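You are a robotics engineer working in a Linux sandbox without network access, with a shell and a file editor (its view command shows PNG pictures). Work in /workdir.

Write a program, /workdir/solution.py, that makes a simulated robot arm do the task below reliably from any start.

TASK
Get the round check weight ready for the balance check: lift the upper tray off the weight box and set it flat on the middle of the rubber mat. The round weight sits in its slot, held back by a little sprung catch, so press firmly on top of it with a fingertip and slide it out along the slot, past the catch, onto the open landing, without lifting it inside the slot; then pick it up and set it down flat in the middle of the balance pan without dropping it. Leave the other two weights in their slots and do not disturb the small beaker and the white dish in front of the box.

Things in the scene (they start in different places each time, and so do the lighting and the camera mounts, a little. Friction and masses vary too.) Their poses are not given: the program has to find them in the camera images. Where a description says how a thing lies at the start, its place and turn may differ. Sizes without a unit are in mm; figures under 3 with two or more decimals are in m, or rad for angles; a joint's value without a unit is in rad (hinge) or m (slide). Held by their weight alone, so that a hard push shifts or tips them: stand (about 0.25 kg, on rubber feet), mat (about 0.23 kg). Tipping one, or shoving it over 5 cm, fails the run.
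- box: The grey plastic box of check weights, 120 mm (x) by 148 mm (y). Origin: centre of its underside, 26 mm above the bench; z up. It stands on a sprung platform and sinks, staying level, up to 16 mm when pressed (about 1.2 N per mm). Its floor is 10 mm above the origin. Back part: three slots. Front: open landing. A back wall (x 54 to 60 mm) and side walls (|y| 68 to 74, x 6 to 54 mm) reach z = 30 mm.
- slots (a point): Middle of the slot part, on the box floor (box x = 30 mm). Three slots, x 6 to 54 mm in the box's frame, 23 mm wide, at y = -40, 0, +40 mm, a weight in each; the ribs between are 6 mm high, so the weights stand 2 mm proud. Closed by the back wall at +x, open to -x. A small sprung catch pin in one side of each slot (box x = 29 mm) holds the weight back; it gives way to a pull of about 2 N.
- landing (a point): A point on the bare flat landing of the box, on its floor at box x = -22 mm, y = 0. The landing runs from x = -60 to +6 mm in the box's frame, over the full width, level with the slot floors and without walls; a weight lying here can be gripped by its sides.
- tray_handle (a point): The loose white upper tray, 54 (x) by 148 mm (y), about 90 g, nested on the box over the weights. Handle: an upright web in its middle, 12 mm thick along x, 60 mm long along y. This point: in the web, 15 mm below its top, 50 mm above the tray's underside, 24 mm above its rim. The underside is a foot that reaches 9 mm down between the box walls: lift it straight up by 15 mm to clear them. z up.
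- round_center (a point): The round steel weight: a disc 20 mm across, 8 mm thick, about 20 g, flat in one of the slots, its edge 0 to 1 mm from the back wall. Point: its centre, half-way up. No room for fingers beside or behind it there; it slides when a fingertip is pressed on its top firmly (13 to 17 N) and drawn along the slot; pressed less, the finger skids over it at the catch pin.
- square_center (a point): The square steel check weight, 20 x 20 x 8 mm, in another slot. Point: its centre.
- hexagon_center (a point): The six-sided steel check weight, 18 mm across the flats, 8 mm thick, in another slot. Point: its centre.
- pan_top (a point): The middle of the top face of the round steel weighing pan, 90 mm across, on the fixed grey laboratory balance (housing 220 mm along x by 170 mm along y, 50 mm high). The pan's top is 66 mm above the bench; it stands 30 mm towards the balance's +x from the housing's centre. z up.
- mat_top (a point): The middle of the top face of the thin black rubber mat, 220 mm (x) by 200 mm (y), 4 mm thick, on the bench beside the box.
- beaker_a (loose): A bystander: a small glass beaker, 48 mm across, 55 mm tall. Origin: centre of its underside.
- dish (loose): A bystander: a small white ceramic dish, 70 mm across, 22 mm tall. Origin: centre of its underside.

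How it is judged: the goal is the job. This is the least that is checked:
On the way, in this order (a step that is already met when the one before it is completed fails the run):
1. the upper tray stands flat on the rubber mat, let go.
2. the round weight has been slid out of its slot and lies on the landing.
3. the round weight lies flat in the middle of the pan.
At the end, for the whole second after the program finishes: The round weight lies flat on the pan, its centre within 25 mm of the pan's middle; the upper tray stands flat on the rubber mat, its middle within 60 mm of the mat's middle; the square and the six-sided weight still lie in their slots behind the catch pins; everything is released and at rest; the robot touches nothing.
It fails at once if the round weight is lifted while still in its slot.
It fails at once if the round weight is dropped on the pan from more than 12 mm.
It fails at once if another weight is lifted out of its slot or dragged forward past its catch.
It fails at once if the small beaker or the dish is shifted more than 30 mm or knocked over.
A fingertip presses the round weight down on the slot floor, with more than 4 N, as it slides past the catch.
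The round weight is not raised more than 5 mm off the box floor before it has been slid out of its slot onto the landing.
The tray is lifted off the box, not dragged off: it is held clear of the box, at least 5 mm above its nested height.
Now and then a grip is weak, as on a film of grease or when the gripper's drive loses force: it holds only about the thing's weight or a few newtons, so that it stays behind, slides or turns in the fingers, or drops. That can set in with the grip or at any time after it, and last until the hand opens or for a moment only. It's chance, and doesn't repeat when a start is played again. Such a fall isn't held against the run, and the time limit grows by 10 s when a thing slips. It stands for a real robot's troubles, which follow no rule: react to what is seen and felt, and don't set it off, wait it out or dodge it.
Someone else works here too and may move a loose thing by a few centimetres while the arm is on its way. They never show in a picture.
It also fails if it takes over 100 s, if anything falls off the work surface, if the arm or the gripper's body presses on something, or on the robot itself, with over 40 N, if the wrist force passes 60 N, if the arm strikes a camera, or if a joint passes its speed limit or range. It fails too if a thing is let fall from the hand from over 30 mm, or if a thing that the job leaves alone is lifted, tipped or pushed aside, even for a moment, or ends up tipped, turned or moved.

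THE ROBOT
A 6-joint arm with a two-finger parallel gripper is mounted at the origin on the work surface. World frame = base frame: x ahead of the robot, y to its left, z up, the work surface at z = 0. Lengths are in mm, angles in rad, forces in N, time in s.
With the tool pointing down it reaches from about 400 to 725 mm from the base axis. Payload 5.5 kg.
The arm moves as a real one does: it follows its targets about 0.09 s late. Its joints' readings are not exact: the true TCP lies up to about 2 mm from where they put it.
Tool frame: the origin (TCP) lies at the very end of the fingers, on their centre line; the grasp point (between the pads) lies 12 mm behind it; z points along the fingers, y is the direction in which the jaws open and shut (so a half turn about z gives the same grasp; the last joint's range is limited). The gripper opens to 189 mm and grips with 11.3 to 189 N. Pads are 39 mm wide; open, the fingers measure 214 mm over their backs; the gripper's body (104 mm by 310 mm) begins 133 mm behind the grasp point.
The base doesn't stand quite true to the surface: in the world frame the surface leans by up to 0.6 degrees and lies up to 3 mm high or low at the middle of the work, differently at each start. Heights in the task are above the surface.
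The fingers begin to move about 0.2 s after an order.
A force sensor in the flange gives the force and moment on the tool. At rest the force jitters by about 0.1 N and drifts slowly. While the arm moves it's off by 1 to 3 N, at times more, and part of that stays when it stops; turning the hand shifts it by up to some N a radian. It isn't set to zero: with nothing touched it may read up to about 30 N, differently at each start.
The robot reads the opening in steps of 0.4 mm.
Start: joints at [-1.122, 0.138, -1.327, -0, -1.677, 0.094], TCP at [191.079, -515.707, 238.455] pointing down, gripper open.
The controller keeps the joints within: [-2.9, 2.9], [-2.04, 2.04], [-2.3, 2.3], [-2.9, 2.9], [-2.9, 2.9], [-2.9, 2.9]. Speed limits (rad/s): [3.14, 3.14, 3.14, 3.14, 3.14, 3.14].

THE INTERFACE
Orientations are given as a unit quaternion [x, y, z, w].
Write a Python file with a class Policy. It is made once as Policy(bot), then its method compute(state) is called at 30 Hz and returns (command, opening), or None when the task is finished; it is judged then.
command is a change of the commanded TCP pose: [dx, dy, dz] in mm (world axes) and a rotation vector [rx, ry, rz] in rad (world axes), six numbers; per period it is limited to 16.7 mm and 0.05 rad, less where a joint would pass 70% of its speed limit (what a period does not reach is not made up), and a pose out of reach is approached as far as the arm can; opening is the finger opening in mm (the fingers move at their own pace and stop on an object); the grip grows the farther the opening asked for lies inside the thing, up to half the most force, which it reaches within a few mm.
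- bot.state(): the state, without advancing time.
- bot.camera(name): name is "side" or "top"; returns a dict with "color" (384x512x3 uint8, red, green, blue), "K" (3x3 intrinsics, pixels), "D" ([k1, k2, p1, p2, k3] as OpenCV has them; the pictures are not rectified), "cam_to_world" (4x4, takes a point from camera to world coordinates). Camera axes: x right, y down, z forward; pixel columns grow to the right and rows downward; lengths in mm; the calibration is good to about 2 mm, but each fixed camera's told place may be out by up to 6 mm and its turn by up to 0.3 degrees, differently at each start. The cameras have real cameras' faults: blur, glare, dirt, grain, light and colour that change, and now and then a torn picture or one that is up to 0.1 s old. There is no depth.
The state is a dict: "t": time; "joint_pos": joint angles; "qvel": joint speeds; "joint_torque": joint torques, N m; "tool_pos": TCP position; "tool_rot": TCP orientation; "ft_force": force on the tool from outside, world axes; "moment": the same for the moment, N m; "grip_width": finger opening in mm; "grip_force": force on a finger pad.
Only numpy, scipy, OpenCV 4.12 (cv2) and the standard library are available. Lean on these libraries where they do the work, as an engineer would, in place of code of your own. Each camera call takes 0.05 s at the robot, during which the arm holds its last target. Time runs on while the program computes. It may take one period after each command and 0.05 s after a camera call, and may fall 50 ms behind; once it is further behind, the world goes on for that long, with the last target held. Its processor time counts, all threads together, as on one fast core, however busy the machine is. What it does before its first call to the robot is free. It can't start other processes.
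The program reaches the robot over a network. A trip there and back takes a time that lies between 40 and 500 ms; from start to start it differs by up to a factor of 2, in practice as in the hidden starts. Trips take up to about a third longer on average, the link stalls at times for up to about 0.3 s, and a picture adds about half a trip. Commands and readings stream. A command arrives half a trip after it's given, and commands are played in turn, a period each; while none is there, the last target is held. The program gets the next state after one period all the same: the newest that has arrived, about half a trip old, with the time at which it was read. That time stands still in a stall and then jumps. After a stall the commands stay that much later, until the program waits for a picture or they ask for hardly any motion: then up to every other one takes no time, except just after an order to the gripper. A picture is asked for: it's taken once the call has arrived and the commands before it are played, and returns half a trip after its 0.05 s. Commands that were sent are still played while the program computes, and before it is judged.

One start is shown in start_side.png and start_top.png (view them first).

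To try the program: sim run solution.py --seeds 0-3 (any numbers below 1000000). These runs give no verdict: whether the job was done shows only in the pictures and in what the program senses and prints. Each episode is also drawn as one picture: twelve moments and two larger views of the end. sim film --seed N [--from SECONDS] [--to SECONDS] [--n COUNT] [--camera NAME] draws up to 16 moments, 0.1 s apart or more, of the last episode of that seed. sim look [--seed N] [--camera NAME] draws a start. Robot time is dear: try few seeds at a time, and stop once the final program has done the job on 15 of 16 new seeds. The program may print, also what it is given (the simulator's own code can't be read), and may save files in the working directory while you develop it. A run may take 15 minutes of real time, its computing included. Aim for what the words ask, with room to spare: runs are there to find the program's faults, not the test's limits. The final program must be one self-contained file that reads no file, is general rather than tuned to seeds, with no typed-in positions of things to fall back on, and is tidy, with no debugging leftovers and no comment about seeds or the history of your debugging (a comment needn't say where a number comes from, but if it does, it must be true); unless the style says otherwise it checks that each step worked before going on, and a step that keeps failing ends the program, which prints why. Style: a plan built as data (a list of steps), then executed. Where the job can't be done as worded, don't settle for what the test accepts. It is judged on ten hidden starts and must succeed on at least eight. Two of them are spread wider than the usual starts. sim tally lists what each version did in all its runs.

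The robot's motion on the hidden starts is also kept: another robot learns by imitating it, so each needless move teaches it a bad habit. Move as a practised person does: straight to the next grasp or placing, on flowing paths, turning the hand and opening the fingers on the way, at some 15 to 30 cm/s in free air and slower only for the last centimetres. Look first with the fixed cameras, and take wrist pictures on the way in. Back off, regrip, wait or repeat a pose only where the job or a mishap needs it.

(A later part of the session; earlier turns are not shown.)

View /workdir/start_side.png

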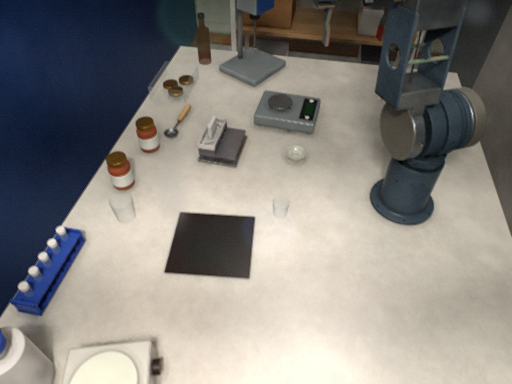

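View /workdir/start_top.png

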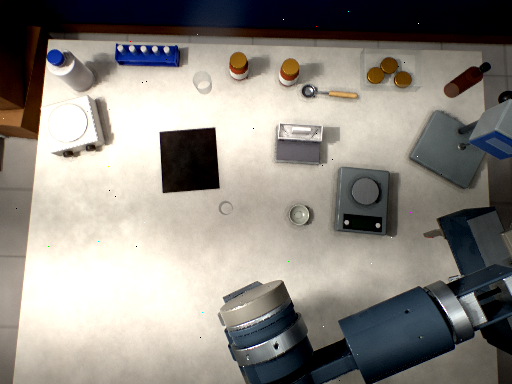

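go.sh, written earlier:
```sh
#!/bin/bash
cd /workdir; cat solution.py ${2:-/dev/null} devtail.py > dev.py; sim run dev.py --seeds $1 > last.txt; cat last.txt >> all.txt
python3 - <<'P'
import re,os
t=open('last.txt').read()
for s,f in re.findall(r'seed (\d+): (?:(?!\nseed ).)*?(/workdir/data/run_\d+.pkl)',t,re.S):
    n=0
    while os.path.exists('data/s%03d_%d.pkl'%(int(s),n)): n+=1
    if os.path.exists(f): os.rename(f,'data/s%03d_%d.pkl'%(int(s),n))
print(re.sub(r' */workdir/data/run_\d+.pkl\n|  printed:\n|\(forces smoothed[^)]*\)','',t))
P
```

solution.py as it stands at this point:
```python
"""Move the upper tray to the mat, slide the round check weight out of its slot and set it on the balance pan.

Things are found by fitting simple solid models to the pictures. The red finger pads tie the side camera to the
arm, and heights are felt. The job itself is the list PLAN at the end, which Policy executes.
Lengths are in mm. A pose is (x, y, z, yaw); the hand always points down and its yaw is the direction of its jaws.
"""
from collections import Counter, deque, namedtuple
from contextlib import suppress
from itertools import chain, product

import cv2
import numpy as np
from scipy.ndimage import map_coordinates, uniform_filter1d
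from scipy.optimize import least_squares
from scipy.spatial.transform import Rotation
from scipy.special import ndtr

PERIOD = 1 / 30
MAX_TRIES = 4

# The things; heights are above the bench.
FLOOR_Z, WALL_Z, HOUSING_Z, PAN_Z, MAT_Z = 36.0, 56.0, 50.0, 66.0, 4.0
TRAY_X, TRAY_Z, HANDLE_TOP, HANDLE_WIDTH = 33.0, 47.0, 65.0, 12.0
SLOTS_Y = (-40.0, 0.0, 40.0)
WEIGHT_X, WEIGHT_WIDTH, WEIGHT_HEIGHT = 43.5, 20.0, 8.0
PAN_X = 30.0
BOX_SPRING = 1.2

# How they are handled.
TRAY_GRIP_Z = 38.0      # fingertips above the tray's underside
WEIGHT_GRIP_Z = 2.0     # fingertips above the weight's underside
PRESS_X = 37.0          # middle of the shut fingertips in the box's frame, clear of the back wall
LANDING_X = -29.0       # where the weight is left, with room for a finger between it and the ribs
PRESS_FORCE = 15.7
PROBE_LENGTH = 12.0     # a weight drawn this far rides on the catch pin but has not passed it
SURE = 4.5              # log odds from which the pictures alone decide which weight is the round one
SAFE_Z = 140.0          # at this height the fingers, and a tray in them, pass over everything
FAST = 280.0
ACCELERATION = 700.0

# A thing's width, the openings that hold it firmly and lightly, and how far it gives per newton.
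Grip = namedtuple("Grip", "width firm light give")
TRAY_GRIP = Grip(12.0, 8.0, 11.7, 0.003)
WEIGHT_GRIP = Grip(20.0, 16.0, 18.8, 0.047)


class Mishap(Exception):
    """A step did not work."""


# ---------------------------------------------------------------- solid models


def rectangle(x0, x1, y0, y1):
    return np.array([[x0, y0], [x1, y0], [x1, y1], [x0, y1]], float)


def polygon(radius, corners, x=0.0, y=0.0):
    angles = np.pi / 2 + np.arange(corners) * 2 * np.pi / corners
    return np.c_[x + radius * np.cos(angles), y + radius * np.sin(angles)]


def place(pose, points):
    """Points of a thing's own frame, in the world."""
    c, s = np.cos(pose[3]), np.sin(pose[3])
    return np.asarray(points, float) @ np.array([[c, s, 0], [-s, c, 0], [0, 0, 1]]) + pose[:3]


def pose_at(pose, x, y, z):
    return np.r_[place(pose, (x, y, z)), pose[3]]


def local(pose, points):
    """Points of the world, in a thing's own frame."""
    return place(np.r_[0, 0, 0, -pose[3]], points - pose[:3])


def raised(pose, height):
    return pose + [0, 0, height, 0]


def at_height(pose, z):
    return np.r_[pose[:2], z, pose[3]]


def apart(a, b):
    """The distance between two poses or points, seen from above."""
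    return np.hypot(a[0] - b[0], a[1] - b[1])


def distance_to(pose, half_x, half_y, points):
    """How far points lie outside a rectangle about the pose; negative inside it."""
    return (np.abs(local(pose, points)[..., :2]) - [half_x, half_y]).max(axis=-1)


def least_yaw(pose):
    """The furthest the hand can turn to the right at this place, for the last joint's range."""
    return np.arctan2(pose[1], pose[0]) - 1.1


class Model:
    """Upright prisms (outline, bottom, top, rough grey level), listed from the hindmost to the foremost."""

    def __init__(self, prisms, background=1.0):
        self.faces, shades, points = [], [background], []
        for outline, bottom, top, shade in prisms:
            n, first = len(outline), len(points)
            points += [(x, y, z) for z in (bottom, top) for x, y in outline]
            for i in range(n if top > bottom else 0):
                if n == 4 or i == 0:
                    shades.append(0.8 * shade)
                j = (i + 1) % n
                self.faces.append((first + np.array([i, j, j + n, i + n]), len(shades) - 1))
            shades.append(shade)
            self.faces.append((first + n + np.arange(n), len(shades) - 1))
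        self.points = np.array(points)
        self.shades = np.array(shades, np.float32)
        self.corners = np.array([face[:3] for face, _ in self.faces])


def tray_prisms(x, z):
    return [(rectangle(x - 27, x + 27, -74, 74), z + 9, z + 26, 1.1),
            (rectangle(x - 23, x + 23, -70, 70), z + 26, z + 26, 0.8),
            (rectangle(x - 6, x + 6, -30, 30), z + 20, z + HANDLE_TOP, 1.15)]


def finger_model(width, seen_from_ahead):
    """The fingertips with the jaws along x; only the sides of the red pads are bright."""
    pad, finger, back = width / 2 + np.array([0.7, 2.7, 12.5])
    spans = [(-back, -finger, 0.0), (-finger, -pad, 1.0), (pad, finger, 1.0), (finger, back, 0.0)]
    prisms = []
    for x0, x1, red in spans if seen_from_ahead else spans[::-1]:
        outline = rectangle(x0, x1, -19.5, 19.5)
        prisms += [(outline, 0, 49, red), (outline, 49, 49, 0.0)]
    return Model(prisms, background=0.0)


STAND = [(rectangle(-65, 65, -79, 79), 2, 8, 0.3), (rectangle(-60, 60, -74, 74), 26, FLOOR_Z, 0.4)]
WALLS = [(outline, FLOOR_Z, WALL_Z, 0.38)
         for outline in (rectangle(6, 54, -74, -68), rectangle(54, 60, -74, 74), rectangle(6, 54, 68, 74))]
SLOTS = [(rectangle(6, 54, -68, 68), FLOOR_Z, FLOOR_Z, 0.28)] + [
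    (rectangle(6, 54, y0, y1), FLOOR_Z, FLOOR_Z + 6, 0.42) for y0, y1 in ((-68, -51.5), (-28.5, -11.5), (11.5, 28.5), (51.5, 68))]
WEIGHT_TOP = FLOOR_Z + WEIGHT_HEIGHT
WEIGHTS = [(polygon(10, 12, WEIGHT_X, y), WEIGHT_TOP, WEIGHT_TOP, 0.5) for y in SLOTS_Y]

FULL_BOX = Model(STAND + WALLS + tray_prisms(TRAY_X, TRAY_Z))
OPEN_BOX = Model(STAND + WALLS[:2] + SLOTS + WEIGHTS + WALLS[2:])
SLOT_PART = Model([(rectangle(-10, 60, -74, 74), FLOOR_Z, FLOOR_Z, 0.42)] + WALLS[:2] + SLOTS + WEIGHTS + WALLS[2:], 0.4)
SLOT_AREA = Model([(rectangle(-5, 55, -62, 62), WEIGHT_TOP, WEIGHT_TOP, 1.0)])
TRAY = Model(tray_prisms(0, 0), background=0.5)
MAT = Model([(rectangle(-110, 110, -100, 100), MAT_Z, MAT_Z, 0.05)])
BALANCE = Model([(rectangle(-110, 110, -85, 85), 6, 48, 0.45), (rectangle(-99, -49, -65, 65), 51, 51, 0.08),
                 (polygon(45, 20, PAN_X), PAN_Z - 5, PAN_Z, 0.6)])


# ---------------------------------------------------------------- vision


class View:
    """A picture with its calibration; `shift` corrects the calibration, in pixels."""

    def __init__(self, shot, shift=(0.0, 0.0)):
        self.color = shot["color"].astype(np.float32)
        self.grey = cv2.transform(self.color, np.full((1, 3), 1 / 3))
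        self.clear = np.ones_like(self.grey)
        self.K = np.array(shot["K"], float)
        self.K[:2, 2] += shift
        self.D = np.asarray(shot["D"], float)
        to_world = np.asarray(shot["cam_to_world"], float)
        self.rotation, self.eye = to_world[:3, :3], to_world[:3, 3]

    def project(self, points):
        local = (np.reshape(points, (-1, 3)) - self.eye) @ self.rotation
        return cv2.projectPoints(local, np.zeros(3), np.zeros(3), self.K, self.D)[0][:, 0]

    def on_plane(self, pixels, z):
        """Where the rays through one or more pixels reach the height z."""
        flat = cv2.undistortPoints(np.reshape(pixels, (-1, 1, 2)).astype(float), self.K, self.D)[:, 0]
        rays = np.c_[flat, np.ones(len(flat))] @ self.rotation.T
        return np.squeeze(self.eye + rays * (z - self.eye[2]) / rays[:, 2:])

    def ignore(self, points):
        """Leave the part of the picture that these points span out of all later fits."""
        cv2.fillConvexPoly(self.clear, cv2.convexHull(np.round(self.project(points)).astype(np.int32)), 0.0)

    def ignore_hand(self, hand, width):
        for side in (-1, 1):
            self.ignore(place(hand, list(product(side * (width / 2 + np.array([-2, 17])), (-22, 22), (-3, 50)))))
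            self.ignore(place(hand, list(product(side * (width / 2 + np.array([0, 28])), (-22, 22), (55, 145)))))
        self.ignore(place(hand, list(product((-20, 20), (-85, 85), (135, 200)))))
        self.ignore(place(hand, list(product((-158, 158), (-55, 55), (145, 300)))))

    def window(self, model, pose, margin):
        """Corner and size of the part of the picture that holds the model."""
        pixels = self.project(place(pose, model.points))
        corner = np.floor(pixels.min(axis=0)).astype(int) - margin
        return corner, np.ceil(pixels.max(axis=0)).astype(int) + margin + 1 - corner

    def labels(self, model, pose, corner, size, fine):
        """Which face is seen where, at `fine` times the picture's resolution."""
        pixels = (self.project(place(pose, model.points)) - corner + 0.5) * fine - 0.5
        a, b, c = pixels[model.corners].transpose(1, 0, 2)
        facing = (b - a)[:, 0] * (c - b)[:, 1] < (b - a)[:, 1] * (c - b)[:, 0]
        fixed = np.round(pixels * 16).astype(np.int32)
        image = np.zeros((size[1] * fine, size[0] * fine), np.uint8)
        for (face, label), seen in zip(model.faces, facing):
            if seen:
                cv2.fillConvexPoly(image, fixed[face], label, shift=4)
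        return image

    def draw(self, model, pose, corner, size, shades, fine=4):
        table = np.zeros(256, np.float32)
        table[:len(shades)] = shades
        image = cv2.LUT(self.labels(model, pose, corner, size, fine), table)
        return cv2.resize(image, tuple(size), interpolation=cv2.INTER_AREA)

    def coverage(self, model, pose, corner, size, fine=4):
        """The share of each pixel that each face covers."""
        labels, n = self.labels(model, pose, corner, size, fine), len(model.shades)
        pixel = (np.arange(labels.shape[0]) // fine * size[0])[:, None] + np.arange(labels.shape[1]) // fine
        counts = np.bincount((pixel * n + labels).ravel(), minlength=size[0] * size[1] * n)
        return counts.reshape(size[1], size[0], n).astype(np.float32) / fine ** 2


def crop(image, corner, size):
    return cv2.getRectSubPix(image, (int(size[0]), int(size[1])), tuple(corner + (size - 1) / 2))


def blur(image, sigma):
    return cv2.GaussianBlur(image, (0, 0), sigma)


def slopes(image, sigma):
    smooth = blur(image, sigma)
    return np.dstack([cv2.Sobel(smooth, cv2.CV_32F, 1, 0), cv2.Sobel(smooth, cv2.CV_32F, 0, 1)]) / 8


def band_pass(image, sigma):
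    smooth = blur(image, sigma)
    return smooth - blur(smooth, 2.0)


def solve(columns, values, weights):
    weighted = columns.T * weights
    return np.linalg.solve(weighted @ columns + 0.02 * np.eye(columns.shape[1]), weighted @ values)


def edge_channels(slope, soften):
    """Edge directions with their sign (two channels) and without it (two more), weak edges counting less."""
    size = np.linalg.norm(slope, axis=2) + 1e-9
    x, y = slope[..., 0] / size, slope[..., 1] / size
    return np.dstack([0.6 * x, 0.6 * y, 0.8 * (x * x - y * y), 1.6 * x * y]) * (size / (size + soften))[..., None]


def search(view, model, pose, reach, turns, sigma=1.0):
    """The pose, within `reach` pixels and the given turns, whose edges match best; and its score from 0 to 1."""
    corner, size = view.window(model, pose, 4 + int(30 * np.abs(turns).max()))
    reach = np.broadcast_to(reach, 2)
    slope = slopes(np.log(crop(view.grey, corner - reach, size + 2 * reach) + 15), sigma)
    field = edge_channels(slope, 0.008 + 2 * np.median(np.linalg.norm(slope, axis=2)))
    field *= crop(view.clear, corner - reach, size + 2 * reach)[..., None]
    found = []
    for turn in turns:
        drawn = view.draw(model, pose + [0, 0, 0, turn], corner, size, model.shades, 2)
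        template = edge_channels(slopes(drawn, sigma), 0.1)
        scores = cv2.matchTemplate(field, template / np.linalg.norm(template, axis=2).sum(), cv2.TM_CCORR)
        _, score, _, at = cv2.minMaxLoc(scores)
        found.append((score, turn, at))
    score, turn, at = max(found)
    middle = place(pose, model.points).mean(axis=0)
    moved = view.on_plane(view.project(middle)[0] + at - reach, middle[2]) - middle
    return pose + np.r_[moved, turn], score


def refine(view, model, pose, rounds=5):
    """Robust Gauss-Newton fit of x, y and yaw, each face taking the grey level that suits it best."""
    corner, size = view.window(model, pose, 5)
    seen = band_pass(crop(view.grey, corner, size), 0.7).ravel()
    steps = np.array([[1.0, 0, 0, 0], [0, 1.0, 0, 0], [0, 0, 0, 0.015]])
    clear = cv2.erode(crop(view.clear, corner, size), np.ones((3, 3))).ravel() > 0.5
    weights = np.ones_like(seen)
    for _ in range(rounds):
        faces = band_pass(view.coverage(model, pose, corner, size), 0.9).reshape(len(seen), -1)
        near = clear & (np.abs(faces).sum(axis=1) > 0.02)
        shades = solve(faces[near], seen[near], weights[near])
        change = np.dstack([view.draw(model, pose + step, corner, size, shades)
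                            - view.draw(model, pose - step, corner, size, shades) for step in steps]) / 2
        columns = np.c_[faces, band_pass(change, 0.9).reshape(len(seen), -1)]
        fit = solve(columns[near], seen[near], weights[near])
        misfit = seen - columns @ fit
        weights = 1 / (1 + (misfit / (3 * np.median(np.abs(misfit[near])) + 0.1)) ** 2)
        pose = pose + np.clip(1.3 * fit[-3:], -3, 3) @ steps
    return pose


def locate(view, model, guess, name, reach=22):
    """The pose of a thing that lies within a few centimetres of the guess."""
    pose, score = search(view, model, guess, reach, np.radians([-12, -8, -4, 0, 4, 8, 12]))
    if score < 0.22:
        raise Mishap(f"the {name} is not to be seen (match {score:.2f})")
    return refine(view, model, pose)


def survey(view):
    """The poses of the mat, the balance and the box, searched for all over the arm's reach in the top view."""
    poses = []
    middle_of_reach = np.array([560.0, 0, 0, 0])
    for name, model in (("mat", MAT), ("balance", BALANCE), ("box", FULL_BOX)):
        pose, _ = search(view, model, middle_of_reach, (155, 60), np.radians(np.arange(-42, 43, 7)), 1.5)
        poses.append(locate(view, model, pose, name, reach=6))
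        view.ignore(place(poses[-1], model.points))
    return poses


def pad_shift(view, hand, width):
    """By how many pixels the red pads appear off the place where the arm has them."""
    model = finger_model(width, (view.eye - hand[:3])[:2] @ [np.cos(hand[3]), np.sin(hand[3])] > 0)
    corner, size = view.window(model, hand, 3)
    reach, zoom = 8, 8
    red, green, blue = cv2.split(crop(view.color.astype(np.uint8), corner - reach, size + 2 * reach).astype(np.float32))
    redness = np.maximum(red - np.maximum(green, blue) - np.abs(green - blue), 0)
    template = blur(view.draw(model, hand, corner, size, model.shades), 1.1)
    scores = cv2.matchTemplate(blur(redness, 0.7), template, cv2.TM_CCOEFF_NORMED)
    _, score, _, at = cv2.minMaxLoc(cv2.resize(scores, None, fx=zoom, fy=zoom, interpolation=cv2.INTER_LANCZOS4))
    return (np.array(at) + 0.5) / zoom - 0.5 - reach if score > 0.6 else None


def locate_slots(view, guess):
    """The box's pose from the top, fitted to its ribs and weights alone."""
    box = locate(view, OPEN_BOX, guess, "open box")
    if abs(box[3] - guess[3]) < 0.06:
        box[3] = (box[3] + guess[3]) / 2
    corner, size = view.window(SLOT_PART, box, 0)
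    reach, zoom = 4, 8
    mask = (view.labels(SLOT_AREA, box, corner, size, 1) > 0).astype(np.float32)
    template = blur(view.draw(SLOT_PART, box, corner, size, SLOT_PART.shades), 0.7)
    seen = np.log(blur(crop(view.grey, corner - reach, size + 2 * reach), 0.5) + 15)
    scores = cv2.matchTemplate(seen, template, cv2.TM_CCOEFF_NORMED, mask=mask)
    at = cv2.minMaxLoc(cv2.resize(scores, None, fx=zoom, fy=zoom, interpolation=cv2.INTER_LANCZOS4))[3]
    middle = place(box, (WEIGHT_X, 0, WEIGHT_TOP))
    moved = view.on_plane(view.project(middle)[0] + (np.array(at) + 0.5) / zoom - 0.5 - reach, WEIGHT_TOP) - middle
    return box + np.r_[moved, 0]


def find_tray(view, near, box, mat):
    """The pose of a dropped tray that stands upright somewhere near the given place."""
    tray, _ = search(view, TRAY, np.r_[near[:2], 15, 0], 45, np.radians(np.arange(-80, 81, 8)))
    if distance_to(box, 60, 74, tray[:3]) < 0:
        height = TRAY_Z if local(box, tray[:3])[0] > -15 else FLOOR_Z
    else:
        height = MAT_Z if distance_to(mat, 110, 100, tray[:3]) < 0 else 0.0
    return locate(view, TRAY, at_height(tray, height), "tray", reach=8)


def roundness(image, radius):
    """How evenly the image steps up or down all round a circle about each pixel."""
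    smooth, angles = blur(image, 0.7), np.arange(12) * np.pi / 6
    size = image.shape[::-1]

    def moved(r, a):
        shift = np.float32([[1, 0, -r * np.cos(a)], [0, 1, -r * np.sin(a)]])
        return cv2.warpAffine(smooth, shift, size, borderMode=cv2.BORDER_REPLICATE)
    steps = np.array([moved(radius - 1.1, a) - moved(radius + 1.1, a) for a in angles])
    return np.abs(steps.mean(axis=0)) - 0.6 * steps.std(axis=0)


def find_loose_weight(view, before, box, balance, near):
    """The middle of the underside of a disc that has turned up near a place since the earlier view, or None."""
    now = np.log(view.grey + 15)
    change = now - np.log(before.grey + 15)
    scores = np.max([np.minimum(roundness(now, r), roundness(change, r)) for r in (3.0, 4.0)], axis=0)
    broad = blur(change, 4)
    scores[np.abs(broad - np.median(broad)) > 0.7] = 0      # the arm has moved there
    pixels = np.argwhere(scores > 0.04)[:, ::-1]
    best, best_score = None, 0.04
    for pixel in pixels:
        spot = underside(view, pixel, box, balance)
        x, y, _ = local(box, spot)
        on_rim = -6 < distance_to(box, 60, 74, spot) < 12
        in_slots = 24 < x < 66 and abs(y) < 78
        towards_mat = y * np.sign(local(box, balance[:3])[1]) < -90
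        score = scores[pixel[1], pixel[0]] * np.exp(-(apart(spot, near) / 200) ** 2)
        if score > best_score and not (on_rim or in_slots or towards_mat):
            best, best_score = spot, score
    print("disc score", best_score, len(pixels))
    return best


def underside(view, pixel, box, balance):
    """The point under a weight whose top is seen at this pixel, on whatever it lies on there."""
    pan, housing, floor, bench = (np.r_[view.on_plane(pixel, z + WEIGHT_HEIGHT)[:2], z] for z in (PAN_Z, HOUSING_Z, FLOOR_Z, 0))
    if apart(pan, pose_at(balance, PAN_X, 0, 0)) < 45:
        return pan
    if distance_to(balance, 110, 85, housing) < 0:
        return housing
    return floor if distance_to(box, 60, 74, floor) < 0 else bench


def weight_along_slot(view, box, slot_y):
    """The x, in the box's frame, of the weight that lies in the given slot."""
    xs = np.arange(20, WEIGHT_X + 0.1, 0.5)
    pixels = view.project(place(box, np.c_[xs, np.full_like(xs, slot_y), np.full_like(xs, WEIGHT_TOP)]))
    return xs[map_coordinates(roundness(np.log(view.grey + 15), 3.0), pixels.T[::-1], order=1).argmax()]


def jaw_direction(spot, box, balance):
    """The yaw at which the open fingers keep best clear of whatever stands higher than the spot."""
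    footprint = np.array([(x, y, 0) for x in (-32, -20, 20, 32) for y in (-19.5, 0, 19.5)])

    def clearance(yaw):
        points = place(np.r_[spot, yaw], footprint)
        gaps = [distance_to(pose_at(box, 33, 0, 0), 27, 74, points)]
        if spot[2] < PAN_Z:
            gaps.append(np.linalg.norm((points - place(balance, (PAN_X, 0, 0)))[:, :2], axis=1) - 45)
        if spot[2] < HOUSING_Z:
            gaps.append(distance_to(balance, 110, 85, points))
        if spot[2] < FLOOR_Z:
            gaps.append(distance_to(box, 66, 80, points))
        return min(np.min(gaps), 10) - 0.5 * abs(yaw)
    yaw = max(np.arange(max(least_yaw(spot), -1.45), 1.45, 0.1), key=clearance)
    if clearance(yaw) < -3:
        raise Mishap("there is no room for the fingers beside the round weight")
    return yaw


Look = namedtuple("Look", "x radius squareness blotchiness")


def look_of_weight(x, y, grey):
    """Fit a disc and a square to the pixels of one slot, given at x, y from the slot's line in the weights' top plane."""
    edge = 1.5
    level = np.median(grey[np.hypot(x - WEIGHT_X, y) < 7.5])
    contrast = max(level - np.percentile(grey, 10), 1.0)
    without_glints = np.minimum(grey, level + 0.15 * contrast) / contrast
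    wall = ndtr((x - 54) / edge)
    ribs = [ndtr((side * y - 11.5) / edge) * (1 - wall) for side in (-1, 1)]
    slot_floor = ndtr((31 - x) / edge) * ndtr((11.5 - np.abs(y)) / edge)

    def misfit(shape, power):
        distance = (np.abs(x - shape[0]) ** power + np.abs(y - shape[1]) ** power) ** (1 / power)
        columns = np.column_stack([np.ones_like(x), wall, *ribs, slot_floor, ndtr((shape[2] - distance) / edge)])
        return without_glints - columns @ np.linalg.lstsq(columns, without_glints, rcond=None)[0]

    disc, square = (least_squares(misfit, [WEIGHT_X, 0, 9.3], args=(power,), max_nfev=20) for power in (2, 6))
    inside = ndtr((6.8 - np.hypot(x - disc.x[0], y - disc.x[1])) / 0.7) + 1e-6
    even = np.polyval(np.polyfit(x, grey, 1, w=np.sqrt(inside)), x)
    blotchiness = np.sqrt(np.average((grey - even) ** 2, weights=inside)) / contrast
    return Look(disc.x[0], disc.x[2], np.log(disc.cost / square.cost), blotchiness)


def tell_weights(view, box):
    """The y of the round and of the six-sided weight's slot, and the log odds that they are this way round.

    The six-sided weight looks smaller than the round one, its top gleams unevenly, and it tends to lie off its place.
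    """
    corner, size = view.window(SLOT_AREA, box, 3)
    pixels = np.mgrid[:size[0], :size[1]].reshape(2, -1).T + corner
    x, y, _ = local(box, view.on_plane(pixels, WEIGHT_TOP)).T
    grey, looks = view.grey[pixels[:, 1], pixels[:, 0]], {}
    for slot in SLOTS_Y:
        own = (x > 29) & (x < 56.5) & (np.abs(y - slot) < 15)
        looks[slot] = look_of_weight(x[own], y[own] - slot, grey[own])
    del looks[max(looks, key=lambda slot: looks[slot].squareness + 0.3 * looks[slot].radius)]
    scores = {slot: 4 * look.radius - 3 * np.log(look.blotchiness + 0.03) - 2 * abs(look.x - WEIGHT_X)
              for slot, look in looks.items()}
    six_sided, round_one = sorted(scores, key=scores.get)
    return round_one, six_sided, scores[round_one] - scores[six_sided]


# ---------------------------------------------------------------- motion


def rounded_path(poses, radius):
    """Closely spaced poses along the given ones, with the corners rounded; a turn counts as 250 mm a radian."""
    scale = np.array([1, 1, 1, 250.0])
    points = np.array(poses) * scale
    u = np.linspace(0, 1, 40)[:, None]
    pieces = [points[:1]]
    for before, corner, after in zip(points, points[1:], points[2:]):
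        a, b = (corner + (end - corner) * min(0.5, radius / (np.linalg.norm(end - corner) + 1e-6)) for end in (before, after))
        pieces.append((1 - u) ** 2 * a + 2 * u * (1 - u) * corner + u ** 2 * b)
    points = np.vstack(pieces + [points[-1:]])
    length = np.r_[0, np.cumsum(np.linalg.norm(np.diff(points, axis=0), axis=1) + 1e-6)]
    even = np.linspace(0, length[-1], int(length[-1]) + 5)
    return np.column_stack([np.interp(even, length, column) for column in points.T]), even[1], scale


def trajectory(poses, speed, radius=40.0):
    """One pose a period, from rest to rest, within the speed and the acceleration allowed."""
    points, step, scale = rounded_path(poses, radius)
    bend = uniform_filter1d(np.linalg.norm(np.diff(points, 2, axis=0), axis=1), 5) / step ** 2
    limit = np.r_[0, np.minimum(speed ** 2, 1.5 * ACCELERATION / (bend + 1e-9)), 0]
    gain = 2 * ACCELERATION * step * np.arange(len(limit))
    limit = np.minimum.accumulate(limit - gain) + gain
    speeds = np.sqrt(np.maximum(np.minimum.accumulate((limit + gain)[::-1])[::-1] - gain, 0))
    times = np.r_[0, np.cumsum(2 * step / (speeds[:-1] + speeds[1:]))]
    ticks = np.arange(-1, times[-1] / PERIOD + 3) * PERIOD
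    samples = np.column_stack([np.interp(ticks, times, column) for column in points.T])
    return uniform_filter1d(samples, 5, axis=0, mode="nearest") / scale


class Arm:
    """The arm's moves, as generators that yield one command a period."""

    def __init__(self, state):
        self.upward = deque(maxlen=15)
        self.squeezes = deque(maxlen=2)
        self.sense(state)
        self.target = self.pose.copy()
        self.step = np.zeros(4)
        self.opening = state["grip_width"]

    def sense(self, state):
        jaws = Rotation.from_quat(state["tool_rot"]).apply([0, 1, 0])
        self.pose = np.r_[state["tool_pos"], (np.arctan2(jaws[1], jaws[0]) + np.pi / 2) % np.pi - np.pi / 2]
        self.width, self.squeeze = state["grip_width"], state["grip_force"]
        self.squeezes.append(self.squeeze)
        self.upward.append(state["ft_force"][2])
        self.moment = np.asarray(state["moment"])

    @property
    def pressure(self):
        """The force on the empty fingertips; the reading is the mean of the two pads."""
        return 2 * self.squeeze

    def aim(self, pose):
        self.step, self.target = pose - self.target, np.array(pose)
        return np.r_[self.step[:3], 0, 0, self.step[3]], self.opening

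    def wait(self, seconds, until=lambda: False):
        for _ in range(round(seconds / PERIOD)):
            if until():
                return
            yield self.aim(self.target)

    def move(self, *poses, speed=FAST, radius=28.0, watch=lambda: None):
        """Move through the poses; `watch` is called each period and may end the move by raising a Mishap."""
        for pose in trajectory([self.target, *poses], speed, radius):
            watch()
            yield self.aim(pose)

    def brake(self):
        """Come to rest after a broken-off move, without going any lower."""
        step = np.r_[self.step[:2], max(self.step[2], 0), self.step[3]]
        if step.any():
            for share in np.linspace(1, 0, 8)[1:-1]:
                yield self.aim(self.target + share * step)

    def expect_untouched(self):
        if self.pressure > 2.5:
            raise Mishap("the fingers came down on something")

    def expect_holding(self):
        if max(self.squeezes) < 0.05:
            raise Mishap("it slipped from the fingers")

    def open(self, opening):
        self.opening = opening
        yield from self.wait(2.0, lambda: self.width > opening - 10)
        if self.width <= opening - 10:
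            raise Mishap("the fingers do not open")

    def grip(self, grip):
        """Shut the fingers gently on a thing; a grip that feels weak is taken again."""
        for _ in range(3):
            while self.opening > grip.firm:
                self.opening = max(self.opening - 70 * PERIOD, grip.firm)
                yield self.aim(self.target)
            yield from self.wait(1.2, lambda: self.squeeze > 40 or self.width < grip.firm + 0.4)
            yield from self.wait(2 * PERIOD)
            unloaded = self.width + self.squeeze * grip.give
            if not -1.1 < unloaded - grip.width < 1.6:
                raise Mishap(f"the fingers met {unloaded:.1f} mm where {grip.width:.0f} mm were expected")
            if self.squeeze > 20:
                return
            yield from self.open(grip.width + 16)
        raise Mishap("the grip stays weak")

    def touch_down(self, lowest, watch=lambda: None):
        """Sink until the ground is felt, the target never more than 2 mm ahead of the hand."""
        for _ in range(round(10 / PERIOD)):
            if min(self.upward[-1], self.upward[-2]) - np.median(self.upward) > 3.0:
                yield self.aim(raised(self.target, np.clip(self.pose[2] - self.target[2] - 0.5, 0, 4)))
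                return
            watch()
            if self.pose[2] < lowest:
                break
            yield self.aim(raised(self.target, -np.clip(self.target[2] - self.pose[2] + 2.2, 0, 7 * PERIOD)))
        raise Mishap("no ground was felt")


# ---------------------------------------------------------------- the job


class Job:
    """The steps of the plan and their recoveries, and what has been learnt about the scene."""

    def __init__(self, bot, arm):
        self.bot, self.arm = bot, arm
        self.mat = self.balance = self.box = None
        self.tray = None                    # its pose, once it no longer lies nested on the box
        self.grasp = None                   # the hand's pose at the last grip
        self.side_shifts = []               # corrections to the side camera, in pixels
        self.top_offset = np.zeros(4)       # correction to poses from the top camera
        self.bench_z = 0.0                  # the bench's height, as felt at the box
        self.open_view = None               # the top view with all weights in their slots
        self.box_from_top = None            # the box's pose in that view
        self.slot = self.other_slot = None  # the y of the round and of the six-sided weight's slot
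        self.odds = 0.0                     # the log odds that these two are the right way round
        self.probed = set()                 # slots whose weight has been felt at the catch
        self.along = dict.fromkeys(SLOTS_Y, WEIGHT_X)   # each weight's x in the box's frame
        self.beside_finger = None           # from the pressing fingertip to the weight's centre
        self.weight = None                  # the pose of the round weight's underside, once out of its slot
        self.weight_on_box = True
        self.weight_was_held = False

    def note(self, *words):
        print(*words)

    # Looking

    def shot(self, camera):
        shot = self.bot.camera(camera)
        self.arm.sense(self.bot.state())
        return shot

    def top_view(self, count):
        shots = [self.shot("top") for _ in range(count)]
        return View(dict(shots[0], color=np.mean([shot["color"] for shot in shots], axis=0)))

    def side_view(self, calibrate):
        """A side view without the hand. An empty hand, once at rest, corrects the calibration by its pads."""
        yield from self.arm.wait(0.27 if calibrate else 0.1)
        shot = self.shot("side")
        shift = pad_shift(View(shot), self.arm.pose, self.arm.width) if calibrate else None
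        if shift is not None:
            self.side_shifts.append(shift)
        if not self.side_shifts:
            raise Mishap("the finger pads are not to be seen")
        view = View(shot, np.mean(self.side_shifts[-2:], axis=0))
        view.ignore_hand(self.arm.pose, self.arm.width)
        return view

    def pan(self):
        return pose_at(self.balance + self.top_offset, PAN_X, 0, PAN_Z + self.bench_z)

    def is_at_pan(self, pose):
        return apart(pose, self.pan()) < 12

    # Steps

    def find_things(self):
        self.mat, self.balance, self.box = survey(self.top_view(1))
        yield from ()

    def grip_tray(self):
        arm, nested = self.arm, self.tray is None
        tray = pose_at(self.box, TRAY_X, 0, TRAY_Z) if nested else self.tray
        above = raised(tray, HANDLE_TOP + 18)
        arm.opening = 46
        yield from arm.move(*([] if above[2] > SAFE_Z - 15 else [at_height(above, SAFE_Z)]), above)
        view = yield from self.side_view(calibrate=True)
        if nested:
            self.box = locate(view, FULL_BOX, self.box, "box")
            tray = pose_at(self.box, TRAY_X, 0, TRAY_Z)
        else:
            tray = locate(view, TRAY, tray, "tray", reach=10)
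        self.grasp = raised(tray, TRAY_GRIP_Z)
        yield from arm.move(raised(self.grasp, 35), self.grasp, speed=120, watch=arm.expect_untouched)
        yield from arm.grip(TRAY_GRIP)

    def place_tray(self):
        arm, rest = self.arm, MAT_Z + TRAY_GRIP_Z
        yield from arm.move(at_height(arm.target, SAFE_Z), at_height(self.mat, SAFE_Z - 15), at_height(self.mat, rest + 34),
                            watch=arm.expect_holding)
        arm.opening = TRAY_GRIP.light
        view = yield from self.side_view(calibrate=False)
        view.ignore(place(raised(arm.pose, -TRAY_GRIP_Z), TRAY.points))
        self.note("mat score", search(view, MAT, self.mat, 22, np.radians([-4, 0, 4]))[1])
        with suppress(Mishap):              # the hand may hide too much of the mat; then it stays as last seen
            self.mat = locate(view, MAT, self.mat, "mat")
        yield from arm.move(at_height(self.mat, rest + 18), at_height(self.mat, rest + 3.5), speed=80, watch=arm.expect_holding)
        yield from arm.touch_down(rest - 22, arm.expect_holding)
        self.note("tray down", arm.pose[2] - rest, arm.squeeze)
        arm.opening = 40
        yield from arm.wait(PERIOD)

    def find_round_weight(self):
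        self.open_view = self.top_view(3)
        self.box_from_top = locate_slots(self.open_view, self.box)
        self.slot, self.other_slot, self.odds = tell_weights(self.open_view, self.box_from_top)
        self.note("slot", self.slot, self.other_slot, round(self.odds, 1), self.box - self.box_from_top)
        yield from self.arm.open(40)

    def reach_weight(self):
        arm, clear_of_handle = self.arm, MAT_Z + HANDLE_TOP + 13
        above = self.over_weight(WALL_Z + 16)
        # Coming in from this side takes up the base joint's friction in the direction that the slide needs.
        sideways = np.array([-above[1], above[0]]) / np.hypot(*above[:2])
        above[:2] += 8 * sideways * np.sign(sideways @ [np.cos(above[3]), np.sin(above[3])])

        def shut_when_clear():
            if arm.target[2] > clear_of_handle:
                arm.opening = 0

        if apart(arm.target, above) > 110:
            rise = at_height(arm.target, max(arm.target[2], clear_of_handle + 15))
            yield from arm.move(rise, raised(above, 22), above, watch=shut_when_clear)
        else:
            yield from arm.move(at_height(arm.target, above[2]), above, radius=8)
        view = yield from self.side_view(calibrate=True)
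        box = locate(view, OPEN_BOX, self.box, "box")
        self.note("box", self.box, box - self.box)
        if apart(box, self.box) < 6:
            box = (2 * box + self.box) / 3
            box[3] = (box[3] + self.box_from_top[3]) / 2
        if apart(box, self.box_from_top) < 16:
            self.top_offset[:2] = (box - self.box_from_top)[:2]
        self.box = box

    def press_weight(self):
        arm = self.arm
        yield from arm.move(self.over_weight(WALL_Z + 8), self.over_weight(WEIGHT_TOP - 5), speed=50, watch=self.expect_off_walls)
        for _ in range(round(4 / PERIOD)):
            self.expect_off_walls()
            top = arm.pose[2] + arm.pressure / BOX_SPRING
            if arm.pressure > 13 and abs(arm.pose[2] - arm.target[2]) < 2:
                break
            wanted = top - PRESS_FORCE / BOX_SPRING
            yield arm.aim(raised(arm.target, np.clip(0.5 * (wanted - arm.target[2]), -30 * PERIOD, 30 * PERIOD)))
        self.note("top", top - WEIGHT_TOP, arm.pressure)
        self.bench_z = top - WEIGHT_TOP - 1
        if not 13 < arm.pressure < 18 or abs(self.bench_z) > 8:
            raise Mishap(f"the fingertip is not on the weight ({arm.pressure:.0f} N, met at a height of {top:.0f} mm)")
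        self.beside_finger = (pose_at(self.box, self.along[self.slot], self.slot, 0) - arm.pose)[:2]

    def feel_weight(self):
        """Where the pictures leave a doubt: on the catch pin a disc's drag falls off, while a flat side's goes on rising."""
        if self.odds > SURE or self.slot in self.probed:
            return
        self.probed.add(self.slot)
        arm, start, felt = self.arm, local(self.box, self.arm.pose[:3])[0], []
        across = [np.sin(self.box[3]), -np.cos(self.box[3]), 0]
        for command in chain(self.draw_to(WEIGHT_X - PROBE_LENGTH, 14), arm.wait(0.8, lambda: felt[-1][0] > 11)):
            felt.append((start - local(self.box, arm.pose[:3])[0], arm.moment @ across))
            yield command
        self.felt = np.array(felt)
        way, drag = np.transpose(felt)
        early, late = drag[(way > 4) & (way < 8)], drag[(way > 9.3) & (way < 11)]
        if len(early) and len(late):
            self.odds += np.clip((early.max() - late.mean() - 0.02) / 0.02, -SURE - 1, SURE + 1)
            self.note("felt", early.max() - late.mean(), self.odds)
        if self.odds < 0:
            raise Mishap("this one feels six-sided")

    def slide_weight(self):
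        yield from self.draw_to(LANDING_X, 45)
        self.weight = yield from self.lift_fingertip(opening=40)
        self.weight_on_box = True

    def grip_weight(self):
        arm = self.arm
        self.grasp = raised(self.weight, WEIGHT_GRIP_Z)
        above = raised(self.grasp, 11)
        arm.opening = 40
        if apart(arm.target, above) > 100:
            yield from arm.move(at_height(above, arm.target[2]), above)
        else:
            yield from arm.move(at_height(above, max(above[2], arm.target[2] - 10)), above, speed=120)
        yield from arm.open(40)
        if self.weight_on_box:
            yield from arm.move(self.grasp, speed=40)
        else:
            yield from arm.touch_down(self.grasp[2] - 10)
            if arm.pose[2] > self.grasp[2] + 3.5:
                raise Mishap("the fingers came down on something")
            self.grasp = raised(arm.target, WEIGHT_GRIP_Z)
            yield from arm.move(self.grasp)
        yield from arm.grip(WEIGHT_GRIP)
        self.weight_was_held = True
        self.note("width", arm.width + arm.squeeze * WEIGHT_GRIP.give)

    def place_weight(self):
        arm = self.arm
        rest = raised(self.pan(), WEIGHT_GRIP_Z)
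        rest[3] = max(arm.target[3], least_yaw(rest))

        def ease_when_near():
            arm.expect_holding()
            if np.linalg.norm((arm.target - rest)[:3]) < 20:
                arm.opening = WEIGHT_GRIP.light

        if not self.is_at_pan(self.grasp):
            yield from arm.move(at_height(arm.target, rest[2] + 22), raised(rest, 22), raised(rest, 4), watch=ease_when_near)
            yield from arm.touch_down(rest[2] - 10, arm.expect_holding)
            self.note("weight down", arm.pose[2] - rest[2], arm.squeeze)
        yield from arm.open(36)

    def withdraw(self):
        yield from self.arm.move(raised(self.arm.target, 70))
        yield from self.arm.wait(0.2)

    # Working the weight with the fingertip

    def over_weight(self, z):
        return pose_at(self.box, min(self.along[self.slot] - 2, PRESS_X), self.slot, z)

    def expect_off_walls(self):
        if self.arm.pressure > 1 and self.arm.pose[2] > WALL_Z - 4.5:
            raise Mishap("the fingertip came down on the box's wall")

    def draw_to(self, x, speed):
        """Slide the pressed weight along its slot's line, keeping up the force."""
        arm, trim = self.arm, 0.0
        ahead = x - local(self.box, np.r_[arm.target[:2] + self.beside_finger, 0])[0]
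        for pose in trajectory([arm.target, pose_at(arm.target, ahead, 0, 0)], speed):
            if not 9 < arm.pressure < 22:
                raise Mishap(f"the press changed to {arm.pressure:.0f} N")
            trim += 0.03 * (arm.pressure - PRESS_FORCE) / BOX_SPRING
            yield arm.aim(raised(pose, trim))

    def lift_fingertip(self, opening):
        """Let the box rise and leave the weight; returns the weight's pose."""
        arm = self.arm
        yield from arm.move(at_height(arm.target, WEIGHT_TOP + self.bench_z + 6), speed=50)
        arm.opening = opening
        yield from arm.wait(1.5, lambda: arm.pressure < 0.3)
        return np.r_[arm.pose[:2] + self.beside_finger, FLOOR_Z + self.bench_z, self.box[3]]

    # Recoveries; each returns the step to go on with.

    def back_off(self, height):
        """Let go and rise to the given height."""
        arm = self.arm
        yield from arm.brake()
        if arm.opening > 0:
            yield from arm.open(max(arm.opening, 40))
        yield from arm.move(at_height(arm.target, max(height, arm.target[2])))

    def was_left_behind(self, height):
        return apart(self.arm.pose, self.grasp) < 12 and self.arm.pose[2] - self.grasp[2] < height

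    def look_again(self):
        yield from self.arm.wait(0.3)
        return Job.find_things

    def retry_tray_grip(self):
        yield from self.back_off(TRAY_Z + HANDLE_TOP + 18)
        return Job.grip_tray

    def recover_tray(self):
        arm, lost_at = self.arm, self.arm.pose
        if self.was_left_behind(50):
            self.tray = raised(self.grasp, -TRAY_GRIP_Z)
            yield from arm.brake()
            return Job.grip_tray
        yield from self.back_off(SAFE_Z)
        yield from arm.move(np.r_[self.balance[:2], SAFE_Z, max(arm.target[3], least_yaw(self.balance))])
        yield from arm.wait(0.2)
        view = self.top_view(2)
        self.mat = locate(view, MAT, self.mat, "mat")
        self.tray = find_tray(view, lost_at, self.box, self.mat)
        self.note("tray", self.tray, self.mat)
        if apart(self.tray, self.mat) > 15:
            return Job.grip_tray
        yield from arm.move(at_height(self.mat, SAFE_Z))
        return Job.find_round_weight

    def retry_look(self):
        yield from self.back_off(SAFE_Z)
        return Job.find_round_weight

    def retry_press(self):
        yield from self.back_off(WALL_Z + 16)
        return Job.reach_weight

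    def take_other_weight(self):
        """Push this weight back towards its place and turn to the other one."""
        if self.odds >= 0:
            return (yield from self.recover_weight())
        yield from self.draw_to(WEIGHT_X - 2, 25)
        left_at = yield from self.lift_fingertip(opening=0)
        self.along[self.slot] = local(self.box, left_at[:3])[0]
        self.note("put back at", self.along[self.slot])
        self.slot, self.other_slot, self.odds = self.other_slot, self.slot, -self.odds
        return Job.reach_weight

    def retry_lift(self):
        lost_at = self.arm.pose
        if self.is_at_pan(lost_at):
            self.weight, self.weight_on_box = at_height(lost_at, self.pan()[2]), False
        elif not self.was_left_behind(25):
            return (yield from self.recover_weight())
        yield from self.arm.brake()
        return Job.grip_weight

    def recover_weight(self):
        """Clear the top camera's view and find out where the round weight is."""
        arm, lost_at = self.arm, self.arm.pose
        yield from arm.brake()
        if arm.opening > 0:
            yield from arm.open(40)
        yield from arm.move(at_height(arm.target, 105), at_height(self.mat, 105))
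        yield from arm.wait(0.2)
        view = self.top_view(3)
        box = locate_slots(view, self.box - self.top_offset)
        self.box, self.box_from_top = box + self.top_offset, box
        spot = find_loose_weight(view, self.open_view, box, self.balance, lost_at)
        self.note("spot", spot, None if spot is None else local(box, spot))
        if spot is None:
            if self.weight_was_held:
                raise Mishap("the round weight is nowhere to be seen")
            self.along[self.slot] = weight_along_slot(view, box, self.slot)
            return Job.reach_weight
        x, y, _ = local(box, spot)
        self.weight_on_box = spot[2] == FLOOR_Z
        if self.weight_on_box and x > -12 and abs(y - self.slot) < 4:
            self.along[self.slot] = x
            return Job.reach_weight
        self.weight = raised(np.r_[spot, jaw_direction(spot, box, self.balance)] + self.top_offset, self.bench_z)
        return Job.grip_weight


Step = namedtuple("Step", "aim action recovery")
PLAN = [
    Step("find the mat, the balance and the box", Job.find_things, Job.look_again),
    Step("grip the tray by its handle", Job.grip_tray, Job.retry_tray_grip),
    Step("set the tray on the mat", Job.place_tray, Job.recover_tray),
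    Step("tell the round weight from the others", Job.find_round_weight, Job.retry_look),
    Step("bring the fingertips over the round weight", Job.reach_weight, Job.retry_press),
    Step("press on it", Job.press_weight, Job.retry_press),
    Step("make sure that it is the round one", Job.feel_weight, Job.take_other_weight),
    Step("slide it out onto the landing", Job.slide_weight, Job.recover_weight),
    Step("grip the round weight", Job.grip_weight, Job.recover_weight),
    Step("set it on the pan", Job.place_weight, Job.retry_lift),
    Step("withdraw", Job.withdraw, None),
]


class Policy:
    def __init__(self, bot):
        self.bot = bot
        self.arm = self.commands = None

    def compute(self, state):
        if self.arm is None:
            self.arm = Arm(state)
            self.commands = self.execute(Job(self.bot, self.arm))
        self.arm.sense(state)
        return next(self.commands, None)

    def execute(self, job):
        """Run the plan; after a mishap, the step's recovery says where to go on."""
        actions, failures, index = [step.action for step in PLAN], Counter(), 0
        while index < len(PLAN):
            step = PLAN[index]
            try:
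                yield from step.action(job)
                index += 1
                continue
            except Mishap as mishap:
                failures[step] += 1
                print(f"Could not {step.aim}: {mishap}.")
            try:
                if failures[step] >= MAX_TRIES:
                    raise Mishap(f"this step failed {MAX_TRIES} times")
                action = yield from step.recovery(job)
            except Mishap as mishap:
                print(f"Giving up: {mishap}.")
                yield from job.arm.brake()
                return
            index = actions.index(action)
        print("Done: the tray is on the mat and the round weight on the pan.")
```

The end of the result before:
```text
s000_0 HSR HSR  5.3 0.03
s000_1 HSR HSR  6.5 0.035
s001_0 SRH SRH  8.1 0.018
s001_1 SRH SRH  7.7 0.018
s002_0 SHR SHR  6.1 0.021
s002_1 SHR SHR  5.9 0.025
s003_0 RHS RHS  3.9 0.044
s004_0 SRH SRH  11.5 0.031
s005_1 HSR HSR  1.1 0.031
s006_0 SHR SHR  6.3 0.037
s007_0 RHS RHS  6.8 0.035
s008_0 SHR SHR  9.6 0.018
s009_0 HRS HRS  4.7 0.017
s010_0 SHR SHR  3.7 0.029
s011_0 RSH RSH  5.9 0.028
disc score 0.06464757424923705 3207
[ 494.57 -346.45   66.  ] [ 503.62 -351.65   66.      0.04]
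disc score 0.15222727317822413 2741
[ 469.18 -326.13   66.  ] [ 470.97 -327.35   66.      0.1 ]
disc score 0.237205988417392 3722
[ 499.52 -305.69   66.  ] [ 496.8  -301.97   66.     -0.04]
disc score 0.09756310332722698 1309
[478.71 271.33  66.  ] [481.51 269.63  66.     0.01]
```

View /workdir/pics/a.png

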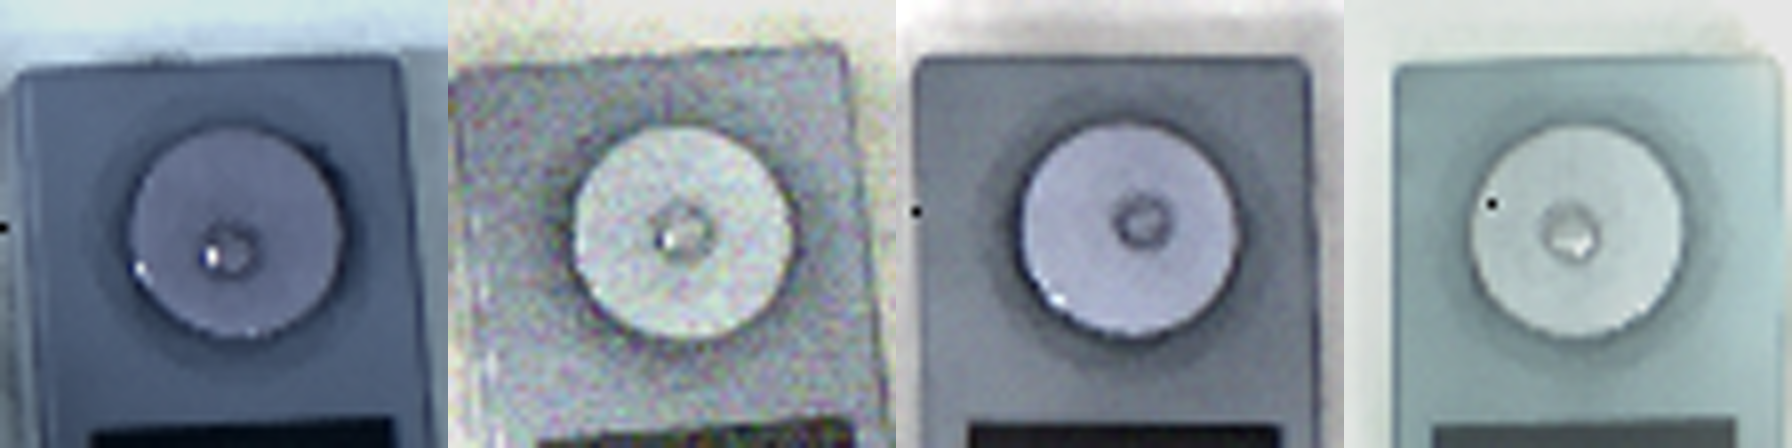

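```bash
cd /workdir; python3 - <<'E'
s=open('solution.py').read()
s=s.replace("pixels = np.argwhere(scores > 0.04)[:, ::-1]","pixels = np.argwhere((scores > 0.04) & (scores == cv2.dilate(scores, np.ones((5, 5)))))[:, ::-1]")
s=s.replace("self.felt = np.array(felt)","setattr(self, 'felt%d' % len(self.probed), np.array(felt))")
open('solution.py','w').write(s)
E
cat > force_hex.py <<'E'

_tw=tell_weights
def tell_weights(v,b):
    r,h,o=_tw(v,b); print('real odds',o); return h,r,0.01
SURE=5.6
E
./go.sh 6,9,12,13 force_hex.py
```

```text
seed 6: ran (31.89 s, 0.45 s of it while the program computed)
  peaks : {'wrist_N': 19.47, 'joint_speed': 0.24}
    mat score 0.7500491142272949
    tray down 0.16229153703068278 13.438473343849182
    real odds 5.984000920169542
    slot 0.0 40.0 0.0 [-0.81  2.19  0.    0.  ]
    box [545.3  -33.59   0.    -0.1 ] [ 0.15  0.07 -0.    0.  ]
    top 4.3169423591286105 13.380163914415792
    felt -0.06667117944304168 -4.323558972152084
    Could not make sure that it is the round one: this one feels six-sided.
    put back at 37.42650766055442
    box [545.4  -33.54  -0.    -0.1 ] [1.05 0.58 0.   0.  ]
    top 4.259219940011576 13.10724014416337
    felt 0.10449284019760152 8.54820098203216
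    width 20.699958083331584
    weight down 0.40177125634268407 11.400469718500972
    Done: the tray is on the mat and the round weight on the pan.
seed 9: ran (39.77 s, 0.84 s of it while the program computed)
  peaks : {'wrist_N': 25.29, 'joint_speed': 0.23}; upsets: ['mat was moved 22 mm at 6.7 s']
    mat score 0.7434266805648804
    tray down -0.4456425171319083 14.277525544166565
    real odds 4.178005633243593
    slot -40.0 0.0 0.0 [-4.68  0.27  0.   -0.  ]
    box [469.44 -93.11   0.     0.2 ] [ 0.01  1.49 -0.   -0.  ]
    top 2.413255245700718 13.310912023969266
    felt -0.08304309423750555 -5.142154711875278
    Could not make sure that it is the round one: this one feels six-sided.
    put back at 36.49538653445625
    box [469.45 -92.11  -0.     0.2 ] [ 0.11  2.56 -0.   -0.01]
    top 2.3639138715323043 13.213613843545318
    felt 0.15947009346279306 11.742154711875278
    width 20.710284937620163
    Could not set it on the pan: it slipped from the fingers.
    disc score 0.38199668545590776 256
    spot [438.78 -95.77  36.  ] [-51.84  -7.33  36.  ]
    width 20.769670369327066
    weight down 0.2920626057128999 11.639003427699208
    Done: the tray is on the mat and the round weight on the pan.
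seed 12: ran (25.2 s, 0.62 s of it while the program computed)
  peaks : {'wrist_N': 22.03, 'joint_speed': 0.26}
    mat score 0.6668089032173157
    tray down 2.0570820994782864 11.573623269796371
    real odds 5.343215620472087
    slot 40.0 0.0 0.0 [-2.5  -3.26  0.   -0.  ]
    box [586.97 154.84   0.    -0.23] [ 0.26 30.43  0.    0.03]
    Could not press on it: the fingertip came down on the box's wall.
    Could not bring the fingertips over the round weight: the box is not to be seen (match 0.21).
    box [587.23 185.27   0.    -0.2 ] [ 2.42  1.12  0.   -0.01]
    Could not press on it: the fingertip came down on the box's wall.
    box [588.84 186.02   0.    -0.21] [ 3.45  1.13 -0.    0.03]
    Could not press on it: the fingertip came down on the box's wall.
    Could not bring the fingertips over the round weight: the box is not to be seen (match 0.20).
    box [591.14 186.77   0.    -0.21] [-8.38 -2.63 -0.    0.19]
    Could not press on it: the fingertip came down on the box's wall.
    Giving up: this step failed 4 times.
seed 13: ran (31.62 s, 0.33 s of it while the program computed)
  peaks : {'wrist_N': 22.62, 'joint_speed': 0.25}; upsets: ['mat was moved 32 mm at 6.4 s']
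    mat score 0.5676224231719971
    tray down 1.3979333015725928 12.887915074825287
    real odds 4.488076349185178
    slot -40.0 0.0 0.0 [-6.65 -0.74 -0.   -0.  ]
    box [571.56 -78.94  -0.    -0.17] [-1.15  1.76  0.    0.01]
    top 1.5004682345600173 13.191725499577007
    felt -0.1777966767726744 -6.59
    Could not make sure that it is the round one: this one feels six-sided.
    put back at 37.366457047194565
    box [570.79 -77.76  -0.    -0.17] [0.55 0.22 0.   0.01]
    top 1.7712611187427854 13.177167847752571
    width 20.690115482211112
    weight down -0.5882551870804349 11.21633785776794
    Done: the tray is on the mat and the round weight on the pan.
seed 6 drawn, picture: /workdir/pics/film_26_6.png
seed 9 drawn, picture: /workdir/pics/film_26_9.png
seed 12 drawn, picture: /workdir/pics/film_26_12.png
seed 13 drawn, picture: /workdir/pics/film_26_13.png
4 run
```

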